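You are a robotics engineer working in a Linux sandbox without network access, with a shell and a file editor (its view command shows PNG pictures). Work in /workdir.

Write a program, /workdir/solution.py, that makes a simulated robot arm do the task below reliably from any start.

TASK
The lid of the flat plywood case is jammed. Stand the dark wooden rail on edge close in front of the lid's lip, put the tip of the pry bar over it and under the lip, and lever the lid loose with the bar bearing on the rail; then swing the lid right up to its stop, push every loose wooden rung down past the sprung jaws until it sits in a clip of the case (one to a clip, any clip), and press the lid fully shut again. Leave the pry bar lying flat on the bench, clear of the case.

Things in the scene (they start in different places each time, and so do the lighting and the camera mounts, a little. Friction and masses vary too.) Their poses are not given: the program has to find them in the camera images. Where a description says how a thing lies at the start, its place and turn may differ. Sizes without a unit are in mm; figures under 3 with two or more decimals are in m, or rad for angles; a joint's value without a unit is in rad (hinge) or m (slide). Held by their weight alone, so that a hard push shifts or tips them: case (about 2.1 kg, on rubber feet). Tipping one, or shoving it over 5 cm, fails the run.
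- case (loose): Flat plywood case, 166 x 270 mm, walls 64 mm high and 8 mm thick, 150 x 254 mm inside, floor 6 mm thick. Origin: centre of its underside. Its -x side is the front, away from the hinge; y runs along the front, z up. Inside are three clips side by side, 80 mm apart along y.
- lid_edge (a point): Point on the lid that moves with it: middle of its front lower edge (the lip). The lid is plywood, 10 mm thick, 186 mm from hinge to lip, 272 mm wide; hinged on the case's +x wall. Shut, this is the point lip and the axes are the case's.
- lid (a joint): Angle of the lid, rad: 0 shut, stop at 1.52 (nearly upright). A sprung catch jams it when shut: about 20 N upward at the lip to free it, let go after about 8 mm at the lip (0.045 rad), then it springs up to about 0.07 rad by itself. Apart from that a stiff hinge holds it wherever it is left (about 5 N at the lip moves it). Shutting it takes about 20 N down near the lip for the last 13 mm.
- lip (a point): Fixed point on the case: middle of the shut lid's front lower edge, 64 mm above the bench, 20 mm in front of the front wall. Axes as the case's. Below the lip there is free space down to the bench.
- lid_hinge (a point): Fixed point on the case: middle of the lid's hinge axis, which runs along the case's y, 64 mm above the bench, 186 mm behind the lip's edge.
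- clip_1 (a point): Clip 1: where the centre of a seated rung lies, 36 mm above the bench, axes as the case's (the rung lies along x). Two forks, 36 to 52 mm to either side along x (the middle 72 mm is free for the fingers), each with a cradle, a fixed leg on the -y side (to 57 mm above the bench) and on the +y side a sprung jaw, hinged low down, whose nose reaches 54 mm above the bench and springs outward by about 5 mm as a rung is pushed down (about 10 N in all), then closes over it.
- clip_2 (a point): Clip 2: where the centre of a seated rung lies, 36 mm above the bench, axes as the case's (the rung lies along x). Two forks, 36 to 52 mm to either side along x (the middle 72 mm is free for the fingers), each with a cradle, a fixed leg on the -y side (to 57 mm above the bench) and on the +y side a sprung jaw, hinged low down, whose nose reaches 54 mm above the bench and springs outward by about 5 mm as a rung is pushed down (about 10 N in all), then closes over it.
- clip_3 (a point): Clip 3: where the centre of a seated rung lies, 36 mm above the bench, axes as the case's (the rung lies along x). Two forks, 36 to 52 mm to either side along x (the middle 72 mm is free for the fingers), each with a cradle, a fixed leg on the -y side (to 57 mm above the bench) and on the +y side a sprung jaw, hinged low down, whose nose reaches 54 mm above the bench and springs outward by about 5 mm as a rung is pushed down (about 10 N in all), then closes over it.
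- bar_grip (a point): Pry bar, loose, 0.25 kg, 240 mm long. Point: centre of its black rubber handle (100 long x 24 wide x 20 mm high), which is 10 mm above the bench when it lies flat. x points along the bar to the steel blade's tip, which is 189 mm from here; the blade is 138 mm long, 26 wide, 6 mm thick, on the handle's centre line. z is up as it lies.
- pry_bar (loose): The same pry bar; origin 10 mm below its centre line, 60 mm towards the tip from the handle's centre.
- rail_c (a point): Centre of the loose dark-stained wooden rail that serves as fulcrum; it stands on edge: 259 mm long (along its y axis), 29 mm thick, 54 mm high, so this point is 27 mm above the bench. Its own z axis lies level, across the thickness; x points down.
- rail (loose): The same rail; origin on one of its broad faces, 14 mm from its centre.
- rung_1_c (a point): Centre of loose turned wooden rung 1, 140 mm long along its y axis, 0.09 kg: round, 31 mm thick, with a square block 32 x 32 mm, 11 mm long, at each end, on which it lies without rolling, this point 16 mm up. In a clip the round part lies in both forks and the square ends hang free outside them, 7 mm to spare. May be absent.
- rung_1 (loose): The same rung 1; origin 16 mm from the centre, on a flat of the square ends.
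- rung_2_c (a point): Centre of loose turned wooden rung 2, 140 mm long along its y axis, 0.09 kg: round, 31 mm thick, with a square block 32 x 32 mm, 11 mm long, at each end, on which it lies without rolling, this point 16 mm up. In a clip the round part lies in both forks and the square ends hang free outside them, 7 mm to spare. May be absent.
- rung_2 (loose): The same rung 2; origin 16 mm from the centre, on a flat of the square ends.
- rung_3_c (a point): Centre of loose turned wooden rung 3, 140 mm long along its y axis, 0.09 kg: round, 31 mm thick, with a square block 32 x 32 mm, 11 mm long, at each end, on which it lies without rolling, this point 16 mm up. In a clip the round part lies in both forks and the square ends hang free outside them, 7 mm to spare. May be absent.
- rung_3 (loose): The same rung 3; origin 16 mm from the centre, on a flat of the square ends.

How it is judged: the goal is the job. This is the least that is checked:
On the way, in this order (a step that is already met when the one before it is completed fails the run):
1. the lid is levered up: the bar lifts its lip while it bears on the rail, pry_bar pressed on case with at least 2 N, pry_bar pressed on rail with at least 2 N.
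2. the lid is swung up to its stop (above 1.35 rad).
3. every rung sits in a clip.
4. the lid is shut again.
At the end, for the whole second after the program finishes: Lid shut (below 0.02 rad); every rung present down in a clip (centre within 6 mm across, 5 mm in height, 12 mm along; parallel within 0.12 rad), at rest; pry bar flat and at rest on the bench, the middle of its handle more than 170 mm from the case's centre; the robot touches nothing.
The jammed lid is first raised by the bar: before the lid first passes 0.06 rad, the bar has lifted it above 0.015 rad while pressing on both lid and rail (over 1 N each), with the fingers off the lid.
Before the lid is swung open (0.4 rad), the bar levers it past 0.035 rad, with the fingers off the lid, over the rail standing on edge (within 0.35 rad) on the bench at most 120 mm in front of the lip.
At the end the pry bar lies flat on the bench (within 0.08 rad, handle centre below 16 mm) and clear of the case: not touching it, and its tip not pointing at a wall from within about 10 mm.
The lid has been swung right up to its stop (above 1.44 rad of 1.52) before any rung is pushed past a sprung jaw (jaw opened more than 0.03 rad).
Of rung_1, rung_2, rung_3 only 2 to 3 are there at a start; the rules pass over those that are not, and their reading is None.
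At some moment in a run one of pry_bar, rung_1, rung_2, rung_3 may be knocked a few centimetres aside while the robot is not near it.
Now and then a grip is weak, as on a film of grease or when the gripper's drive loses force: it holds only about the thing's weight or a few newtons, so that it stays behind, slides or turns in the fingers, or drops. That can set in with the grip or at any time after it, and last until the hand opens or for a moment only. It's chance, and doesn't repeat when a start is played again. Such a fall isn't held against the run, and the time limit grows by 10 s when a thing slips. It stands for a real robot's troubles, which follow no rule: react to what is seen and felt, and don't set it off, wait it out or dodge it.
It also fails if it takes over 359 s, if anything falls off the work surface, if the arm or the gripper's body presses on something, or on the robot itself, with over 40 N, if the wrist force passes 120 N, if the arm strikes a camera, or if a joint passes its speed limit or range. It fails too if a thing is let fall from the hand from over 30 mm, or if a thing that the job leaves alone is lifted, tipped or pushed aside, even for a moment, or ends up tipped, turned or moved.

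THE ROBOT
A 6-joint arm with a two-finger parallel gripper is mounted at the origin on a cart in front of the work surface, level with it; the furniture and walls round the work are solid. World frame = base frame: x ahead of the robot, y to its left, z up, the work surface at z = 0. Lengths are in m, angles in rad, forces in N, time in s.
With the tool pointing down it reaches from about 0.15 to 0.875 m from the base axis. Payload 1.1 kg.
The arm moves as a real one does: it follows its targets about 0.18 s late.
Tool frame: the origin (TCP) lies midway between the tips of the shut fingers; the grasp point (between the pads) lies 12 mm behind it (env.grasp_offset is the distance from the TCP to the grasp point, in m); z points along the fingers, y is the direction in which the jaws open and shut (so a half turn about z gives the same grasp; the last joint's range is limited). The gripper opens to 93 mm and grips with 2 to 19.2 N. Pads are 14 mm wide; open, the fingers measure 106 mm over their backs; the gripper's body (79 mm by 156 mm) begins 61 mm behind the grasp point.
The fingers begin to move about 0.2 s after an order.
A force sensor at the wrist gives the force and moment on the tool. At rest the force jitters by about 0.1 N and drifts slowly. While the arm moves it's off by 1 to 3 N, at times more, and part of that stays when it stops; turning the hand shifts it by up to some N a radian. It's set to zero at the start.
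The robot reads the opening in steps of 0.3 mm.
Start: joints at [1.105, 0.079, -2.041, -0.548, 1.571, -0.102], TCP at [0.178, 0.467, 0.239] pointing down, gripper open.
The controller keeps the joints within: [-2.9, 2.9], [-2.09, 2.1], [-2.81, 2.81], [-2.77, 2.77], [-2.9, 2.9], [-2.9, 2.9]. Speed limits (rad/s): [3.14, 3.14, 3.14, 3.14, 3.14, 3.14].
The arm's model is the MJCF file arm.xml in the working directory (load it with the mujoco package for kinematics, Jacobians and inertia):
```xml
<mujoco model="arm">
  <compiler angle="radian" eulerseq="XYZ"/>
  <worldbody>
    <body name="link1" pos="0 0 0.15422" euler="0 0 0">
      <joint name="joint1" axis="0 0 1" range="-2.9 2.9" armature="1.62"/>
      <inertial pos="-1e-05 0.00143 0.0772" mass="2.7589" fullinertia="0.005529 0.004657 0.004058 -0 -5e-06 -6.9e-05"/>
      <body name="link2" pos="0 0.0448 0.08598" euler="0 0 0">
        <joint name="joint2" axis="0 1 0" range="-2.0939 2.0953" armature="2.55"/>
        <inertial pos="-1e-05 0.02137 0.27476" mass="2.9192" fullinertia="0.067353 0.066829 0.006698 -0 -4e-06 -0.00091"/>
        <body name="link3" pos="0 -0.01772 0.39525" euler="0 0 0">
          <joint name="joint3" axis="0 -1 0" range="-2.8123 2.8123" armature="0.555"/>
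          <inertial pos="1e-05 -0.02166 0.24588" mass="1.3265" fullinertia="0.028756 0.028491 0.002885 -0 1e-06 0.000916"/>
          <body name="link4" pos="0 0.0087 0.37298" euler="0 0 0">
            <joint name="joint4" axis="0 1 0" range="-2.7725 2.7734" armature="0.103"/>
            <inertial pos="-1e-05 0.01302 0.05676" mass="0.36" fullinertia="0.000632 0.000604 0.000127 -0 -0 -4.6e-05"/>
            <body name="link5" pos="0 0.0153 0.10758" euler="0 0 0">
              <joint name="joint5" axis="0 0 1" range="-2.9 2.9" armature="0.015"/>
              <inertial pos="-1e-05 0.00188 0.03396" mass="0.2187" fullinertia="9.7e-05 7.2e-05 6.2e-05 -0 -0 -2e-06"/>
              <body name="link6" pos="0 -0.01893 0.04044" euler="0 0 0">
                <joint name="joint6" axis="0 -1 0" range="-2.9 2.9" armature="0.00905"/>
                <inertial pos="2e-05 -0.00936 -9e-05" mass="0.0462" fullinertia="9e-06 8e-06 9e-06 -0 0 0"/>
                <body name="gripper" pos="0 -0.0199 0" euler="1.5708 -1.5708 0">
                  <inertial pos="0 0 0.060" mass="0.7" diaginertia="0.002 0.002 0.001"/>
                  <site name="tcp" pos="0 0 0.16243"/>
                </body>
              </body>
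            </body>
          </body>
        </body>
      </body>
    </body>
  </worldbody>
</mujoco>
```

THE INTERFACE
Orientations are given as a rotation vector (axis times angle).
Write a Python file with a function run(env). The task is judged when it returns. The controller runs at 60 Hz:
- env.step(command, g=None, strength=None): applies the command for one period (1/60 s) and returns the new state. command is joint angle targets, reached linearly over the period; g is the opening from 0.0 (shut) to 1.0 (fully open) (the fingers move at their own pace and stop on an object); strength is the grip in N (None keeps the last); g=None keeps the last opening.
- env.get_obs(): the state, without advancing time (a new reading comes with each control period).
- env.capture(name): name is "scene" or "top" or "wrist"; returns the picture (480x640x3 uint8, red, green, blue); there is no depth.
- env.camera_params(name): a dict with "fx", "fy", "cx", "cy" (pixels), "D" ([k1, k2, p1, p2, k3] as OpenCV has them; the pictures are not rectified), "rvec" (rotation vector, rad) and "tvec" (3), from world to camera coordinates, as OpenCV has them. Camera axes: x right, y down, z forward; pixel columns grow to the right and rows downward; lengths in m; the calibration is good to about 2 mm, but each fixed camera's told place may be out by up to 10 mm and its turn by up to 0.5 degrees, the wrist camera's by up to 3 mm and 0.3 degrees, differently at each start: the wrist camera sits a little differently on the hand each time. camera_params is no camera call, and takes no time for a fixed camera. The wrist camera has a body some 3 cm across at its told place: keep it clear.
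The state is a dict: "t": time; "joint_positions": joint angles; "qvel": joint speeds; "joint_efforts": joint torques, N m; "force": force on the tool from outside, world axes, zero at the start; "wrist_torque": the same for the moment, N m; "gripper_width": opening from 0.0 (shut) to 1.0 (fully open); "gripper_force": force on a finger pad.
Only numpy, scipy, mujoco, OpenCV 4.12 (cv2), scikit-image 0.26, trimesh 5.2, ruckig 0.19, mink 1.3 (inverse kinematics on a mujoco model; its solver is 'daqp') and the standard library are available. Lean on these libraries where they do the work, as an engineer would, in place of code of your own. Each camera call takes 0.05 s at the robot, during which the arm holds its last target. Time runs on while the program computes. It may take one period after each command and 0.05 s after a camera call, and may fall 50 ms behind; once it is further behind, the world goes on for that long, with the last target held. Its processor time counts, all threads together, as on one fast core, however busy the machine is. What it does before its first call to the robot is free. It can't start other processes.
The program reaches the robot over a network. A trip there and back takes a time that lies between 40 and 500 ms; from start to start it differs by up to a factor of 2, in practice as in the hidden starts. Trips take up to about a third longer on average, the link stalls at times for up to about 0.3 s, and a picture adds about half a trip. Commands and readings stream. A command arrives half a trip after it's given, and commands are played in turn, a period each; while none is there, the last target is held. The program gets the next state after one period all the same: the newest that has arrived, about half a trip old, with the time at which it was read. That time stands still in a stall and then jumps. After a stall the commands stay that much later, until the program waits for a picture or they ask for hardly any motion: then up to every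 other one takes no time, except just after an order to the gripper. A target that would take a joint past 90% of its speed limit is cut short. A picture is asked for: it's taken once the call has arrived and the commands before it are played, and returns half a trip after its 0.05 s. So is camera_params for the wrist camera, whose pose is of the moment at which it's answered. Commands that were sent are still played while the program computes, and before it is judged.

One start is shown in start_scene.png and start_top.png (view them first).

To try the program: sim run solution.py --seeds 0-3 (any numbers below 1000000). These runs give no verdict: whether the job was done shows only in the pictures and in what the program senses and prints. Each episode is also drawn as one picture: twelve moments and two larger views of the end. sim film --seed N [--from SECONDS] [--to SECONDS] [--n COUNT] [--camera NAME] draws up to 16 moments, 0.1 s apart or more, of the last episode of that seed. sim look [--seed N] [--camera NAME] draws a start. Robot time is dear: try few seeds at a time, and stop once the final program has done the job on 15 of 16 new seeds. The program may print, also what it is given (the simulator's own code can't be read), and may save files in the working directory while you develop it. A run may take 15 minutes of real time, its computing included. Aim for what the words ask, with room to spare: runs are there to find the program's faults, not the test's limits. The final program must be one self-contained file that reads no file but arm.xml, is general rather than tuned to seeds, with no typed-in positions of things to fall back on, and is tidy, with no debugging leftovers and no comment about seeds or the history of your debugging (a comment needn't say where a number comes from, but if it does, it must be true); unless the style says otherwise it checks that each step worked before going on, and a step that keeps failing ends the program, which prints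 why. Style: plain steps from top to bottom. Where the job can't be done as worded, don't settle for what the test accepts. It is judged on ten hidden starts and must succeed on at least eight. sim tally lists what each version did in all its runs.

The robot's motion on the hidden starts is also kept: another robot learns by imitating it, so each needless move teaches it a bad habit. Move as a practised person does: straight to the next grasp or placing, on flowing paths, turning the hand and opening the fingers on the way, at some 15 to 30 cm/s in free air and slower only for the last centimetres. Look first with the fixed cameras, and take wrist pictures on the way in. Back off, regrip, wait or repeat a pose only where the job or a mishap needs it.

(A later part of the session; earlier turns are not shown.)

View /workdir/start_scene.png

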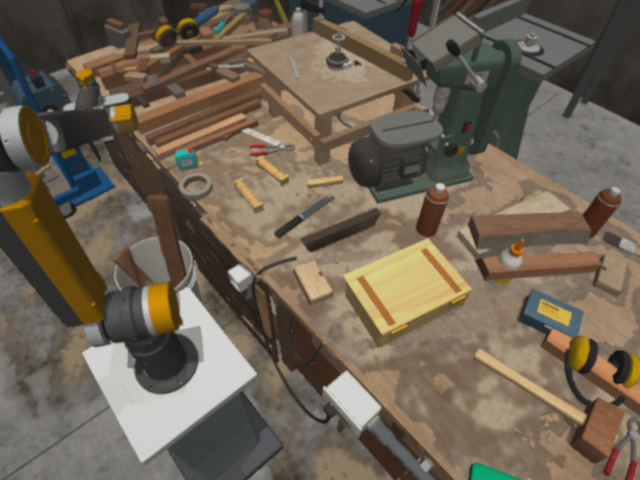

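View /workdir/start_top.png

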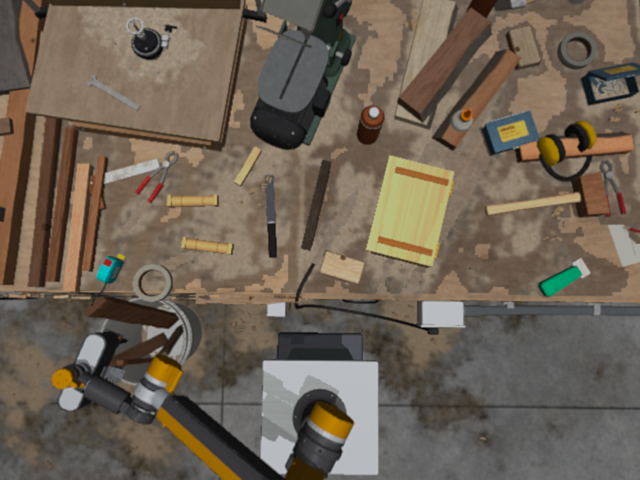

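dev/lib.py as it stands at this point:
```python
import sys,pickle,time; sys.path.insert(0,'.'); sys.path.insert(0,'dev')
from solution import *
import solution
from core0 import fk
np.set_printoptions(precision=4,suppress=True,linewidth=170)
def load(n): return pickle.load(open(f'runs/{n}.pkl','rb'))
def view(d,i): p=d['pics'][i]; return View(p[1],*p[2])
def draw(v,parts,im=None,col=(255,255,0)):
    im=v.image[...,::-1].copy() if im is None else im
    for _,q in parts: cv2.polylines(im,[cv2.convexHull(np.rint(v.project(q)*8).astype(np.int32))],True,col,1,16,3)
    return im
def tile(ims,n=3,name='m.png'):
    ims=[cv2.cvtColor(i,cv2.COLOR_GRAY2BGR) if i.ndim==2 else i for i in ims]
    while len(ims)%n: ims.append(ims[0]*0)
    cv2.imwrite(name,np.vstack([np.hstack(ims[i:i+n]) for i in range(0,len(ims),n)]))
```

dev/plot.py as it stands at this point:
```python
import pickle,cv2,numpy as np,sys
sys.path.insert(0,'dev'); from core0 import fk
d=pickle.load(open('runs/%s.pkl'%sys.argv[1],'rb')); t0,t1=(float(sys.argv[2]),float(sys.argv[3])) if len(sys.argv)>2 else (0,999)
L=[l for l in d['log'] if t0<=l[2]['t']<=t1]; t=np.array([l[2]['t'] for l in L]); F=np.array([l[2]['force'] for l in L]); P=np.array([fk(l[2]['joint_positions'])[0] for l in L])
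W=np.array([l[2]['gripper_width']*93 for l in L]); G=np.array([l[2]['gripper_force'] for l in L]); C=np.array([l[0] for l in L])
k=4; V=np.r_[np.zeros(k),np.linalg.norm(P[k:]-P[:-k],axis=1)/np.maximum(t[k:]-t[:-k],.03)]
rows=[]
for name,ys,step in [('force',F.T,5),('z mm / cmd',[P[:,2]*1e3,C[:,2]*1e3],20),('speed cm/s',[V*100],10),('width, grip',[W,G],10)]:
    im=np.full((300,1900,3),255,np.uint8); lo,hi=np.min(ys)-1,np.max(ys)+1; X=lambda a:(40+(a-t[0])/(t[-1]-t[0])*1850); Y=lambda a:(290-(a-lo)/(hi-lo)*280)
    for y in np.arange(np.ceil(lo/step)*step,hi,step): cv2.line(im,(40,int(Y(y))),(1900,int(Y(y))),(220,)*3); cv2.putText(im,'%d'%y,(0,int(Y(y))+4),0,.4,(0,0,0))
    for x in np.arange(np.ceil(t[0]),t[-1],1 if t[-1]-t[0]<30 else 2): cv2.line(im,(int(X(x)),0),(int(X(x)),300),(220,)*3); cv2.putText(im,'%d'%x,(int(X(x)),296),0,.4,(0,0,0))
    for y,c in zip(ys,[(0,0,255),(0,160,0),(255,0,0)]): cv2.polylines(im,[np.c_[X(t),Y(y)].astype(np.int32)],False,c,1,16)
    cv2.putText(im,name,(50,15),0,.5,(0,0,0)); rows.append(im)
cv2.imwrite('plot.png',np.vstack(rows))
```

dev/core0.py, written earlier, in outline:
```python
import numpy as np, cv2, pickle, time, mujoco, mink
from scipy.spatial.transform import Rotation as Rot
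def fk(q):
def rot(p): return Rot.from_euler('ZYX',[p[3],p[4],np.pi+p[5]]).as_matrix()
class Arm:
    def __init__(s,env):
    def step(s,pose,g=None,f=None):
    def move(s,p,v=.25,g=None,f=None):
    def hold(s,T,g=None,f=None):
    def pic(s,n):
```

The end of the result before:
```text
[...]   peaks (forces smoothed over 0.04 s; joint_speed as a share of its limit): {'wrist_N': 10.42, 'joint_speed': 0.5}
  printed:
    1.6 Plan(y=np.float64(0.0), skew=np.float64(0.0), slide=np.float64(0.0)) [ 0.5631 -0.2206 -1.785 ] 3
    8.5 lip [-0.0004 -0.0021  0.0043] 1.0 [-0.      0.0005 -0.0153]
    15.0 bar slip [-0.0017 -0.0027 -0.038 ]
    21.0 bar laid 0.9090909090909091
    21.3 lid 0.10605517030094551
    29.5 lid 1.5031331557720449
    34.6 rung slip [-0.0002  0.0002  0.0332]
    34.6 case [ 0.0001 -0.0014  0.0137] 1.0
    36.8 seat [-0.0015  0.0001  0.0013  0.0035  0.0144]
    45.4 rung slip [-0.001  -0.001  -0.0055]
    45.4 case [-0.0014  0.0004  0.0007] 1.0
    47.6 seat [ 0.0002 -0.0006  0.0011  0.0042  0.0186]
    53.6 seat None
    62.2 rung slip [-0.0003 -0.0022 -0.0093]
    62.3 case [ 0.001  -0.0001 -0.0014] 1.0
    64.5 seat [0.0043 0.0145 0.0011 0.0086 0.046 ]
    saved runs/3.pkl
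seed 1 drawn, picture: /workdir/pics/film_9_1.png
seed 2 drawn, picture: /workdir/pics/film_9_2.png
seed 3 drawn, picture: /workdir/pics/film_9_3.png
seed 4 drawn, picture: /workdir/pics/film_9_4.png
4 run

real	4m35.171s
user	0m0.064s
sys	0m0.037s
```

```bash
cd /workdir; cat > dev/t11.py <<'E'
from lib import *
ims=[]
d=load(1); b=Bench(view(d,1),view(d,2)); v=view(d,3)
st,=search(v,RAIL,b.rail[:2]-.05,b.rail[:2]+.05,b.rail[2]+np.linspace(-.6,.6,41),1,.002,.4); r=fit(v,placed(RAIL),st); print(b.rail,st,r); ims.append(draw(v,placed(RAIL)(r[0])))
d=load(4); print([(i,p[0],round(p[3]['t'],1)) for i,p in enumerate(d['pics'])][:14]); b=Bench(view(d,1),view(d,2)); v=view(d,4); pl=v.tint(lid_patch(b.case+[-.0,0,0])); 
v=view(d,9); pose=min([find_near(v,RUNG,np.r_[r[:2],nearest_turn(r[2],1.4)]) for r in b.rungs[:1]],key=lambda p:p is None); rt=v.tint(world(pose, box(np.linspace(-0.05, 0.05, 21), (-0.005, 0, 0.005), (0.028,)))); print(pl,rt)
g=lambda f:np.clip(f*80,0,255).astype(np.uint8)
ims.append(view(d,4).image[...,::-1]); ims.append(v.image[...,::-1]); v=view(d,11); v.add_feature('rung',rt,pl); ims+=[v.image[...,::-1],g(v.features['rung']),np.clip(v.tints[...,1]*600,0,255).astype(np.uint8)]
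for p in [(250,200),(250,380),(400,200),(400,300),(500,90),(60,200)]: print(p,np.median(v.tints[p[1]-5:p[1]+5,p[0]-5:p[0]+5].reshape(-1,2),0))
d=load(3); ims+=[p[1][...,::-1] for p in d['pics'][-6:]]
tile(ims)
E
python dev/t11.py; python dev/plot.py 3 48 69; sim film --seed 4 --from 62.5 --to 68.8 --n 12 --camera top
```

View /workdir/m.png

View /workdir/plot.png

View /workdir/pics/film_9_4.png

```text
[0.5752 0.088  0.0024] [0.5732 0.096  0.0024] (array([ 0.5729,  0.0971, -0.0119]), np.float64(0.6140350877192983))
[(0, 'wrist', 0.4), (1, 'top', 0.8), (2, 'scene', 1.1), (3, 'wrist', 4.8), (4, 'wrist', 9.1), (5, 'wrist', 11.7), (6, 'wrist', 16.1), (7, 'wrist', 22.4), (8, 'scene', 22.8), (9, 'wrist', 31.1), (10, 'top', 31.4), (11, 'wrist', 36.6), (12, 'wrist', 43.0), (13, 'wrist', 44.5)]
[0.0958 0.2001] [0.1451 0.2444]
(250, 200) [0.1488 0.2485]
(250, 380) [0.1479 0.2503]
(400, 200) [0.0983 0.2037]
(400, 300) [-0.0086 -0.0559]
(500, 90) [0.1357 0.2583]
(60, 200) [0.0964 0.1142]
picture: /workdir/pics/part_1_4.png
```

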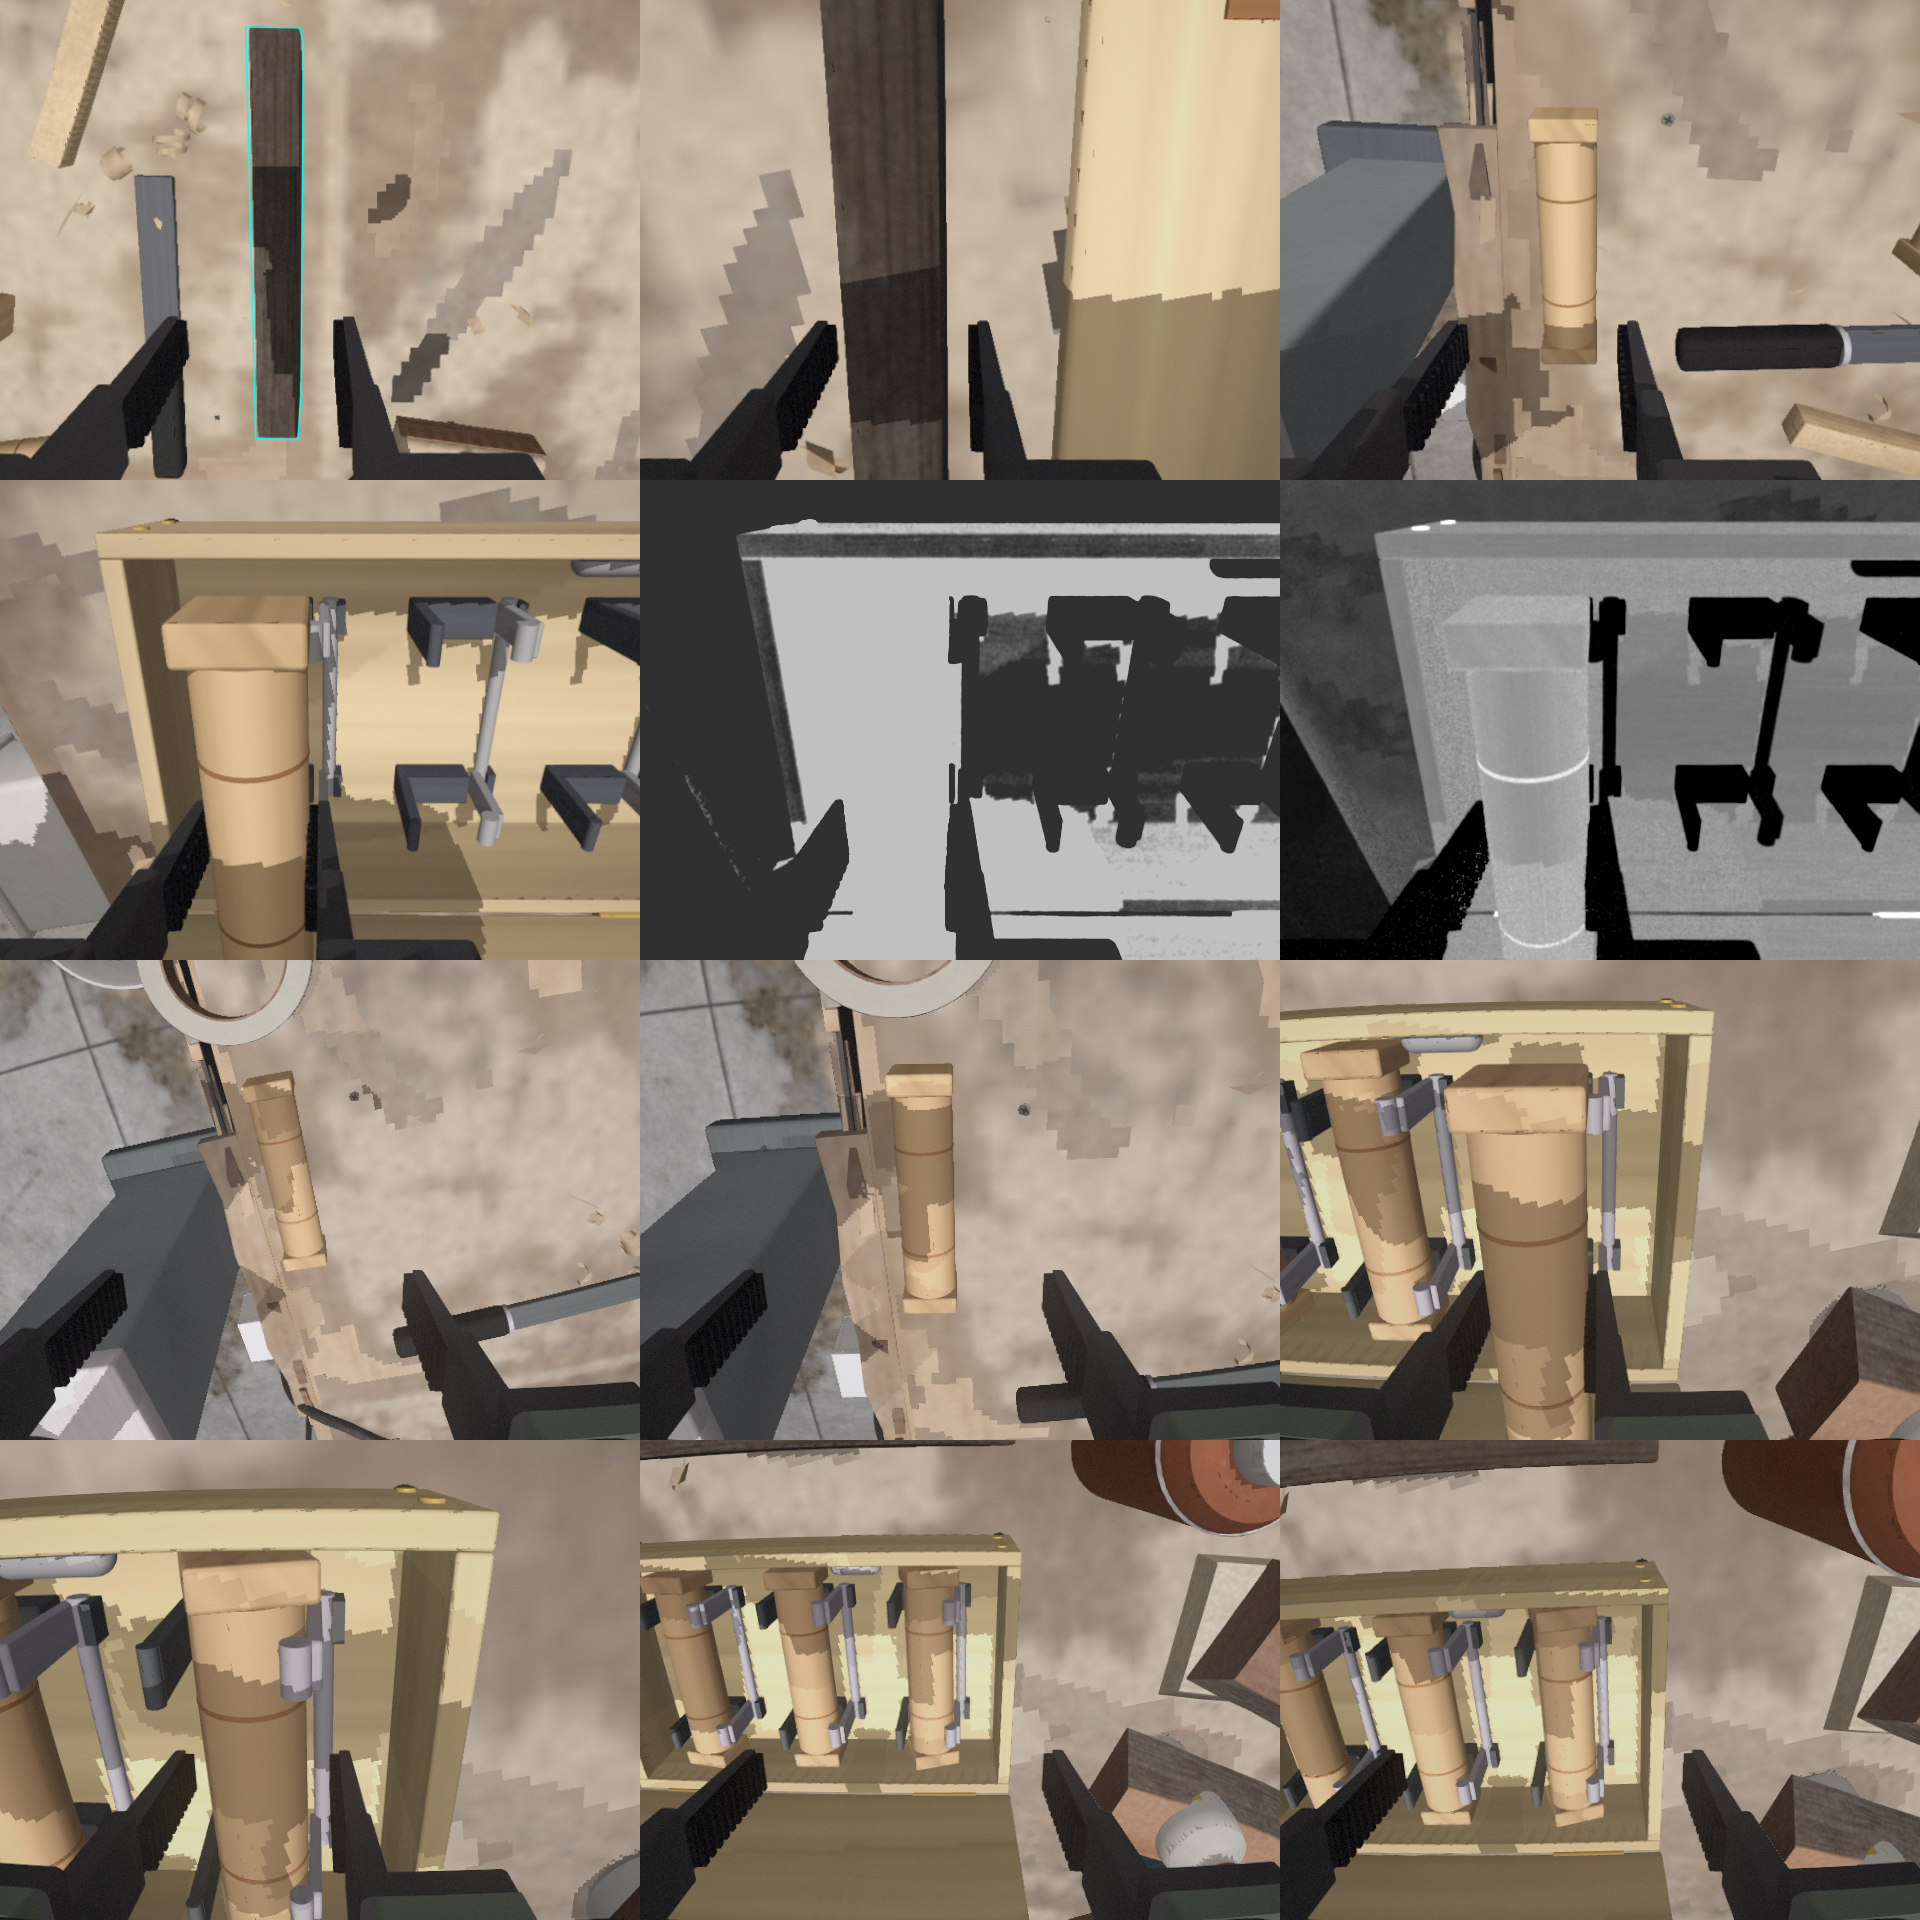

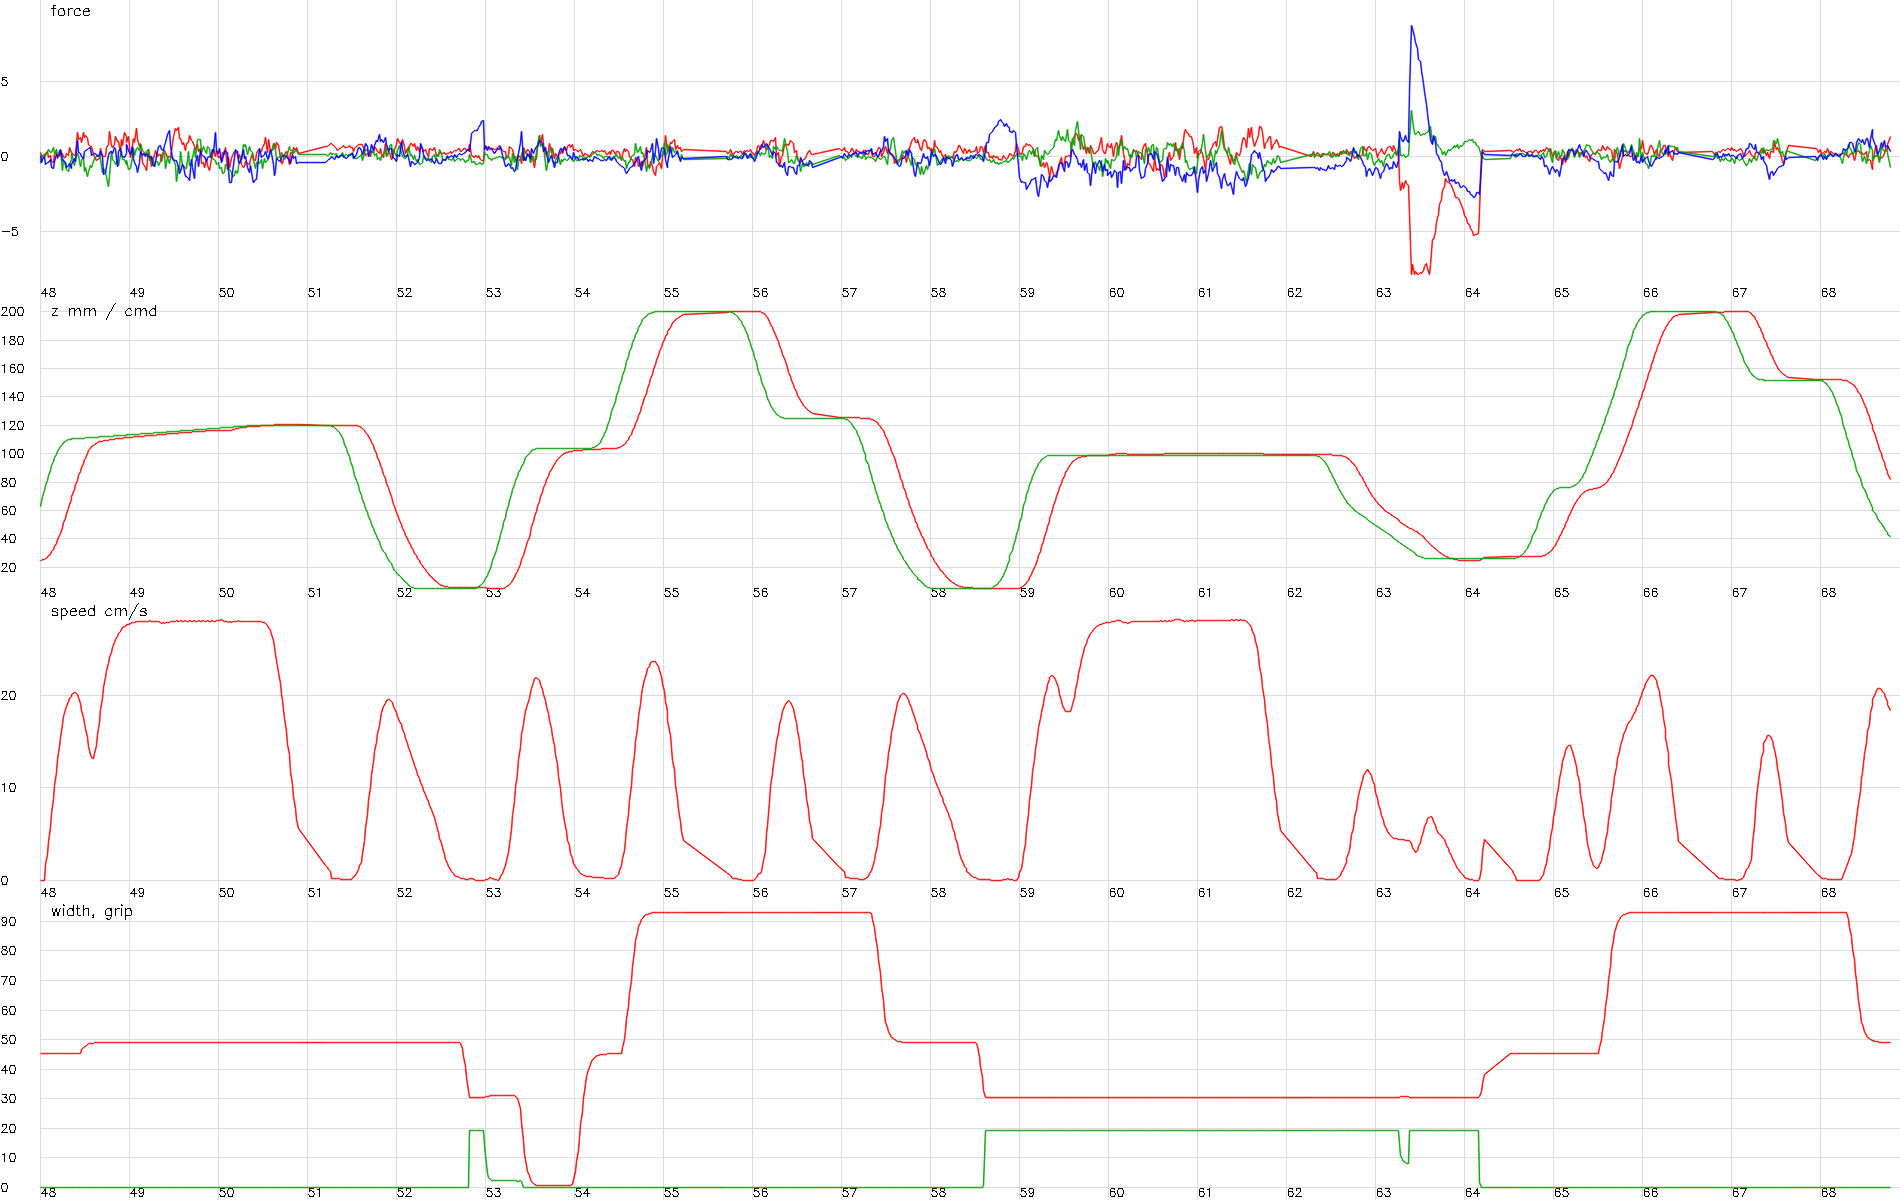

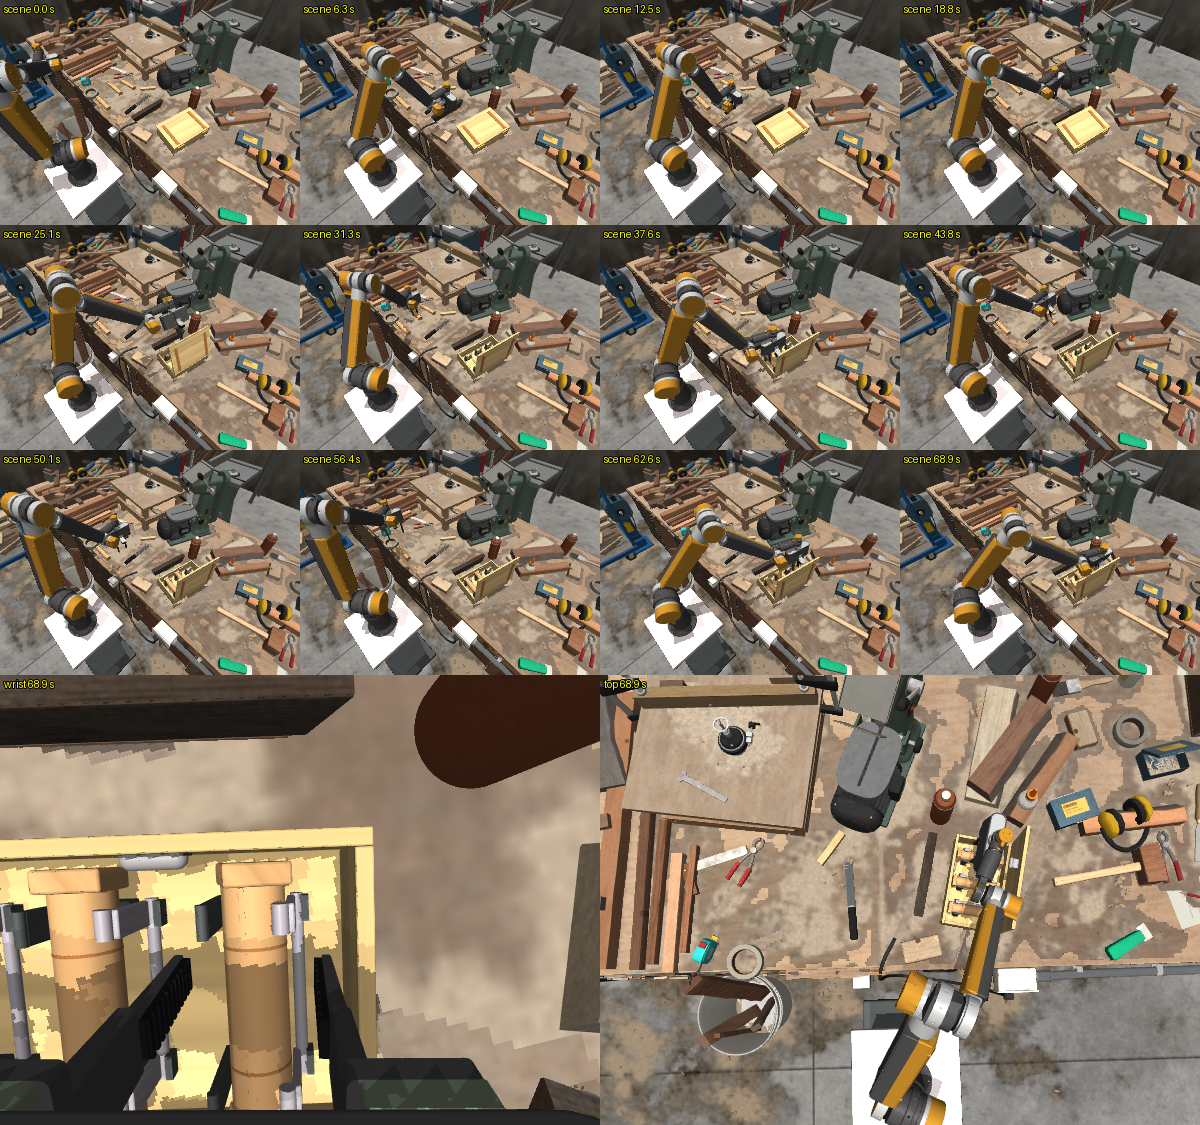

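```bash
cd /workdir; cat > dev/t12.py <<'E'
from lib import *
from core0 import DATA,MODEL
ims=[]
d3,d4,d2,d0=load(3),load(4),load(2),load(0); n=len(d3['pics'])
for d,i in [(d4,11),(d3,n-3),(d3,n-2),(d3,n-6),(d2,12),(d0,20)]:
    v=view(d,i); t=cv2.GaussianBlur(v.tints[...,0]+.5*v.tints[...,1],(0,0),.6); r=cv2.morphologyEx(t,cv2.MORPH_TOPHAT,np.ones((9,9)))
    r=r*(cv2.erode(v.tints[...,1],np.ones((9,9)))>.1)*v.valid
    ims.append(np.clip(r*1500,0,255).astype(np.uint8))
tile(ims)
# ring position
for d,i in [(d4,9),(d3,n-5),(d0,12),(d0,16),(d2,9)]:
    v=view(d,i); p,R=fk(d['pics'][i][3]['joint_positions']); yaw=np.arctan2(R[1,0],R[0,0]); pose=find_near(v,RUNG,np.r_[p[:2],yaw]); xs=np.arange(-.05,.05,.0001)
    f=sample(v.tints[...,0],v.project(world(pose,box(xs,(0,),(.0315,))))[None])[0]; print(xs[f[:500].argmax()],xs[500+f[500:].argmax()],f.max()-np.median(f),d['pics'][i][3]['qvel'])
# rail width
for d in (d0,d2,d3,d4,load(1)):
    v=view(d,3); b=Bench(view(d,1),view(d,2)); st,=search(v,RAIL,b.rail[:2]-.05,b.rail[:2]+.05,b.rail[2]+np.linspace(-.6,.6,41),1,.002,.4); pose,a=fit(v,placed(RAIL),st); ys=np.arange(-.025,.025,.0001); out=[]
    for x in (-.12,-.06,0,.06,.12):
        f=sample(v.features['dark'],v.project(world(pose,box((x,),ys,(.052,))))[None])[0]; g=f[10:]-f[:-10]; out.append((round(ys[g.argmax()+5]*1e3,1),round(ys[g.argmin()+5]*1e3,1)))
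    print(round(a,2),np.array(out).T.tolist())
# forearm
d=d3; v=view(d,n-2); case=fit(v,placed(case_shape(1.52)),[.5631,-.2206,-1.785],.02)[0]
for t in (64.1,68.7,68.9):
    l=[l for l in d['log'] if l[2]['t']<=t][-1]; fk(l[2]['joint_positions']); print(t,l[0],local(case,DATA.xpos[4]),DATA.xmat[4].reshape(3,3)[:,1]@turn(case[2]))
E
python dev/t12.py
```

View /workdir/m.png

View /workdir/pics/part_1_4.png

```text
-0.02929999999999941 0.03070000000000231 0.12406576 [ 0.0044  0.0065  0.0054 -0.004   0.0018  0.0035]
-0.028799999999999396 0.030900000000002315 0.10332918 [-0.0023  0.0048 -0.005  -0.0052 -0.0007 -0.0038]
-0.0288999999999994 0.03080000000000231 0.08963406 [0.0096 0.0122 0.0136 0.0021 0.0058 0.0048]
-0.02959999999999942 0.03070000000000231 0.10177776 [0.0025 0.0056 0.0087 0.0031 0.0008 0.0025]
-0.02929999999999941 0.030500000000002303 0.13692322 [ 0.0037  0.006   0.0056 -0.0001  0.0033  0.0034]
0.69 [[-14.5, -14.4, -14.5, -14.7, -14.4], [13.5, 13.4, 13.1, 13.0, 12.8]]
1.0 [[-23.2, -18.5, -13.2, -13.8, -13.8], [-14.1, 14.1, 13.9, 13.9, 13.4]]
0.73 [[-14.0, -14.7, -14.7, -14.8, -14.6], [-22.2, 13.5, 13.5, 13.1, 13.1]]
1.0 [[-13.4, -13.9, -14.0, -13.7, -13.8], [14.0, -24.5, 13.9, 14.1, 13.8]]
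0.61 [[-14.6, -15.9, -16.1, -15.8, -14.9], [13.4, 12.6, 12.7, 12.6, 13.0]]
64.1 [ 0.6489 -0.2429  0.0262  1.3584  0.18  ] [-0.0438 -0.0683  0.2189] [-0.9855  0.1697  0.    ]
68.7 [ 0.6561 -0.2157  0.0492  1.3225 -0.2146] [-0.0304 -0.0656  0.2997] [-0.9812  0.1929  0.    ]
68.9 [ 0.6561 -0.2157  0.0419  1.3225 -0.2146] [-0.0179 -0.066   0.2853] [-0.9766  0.215  -0.    ]
```

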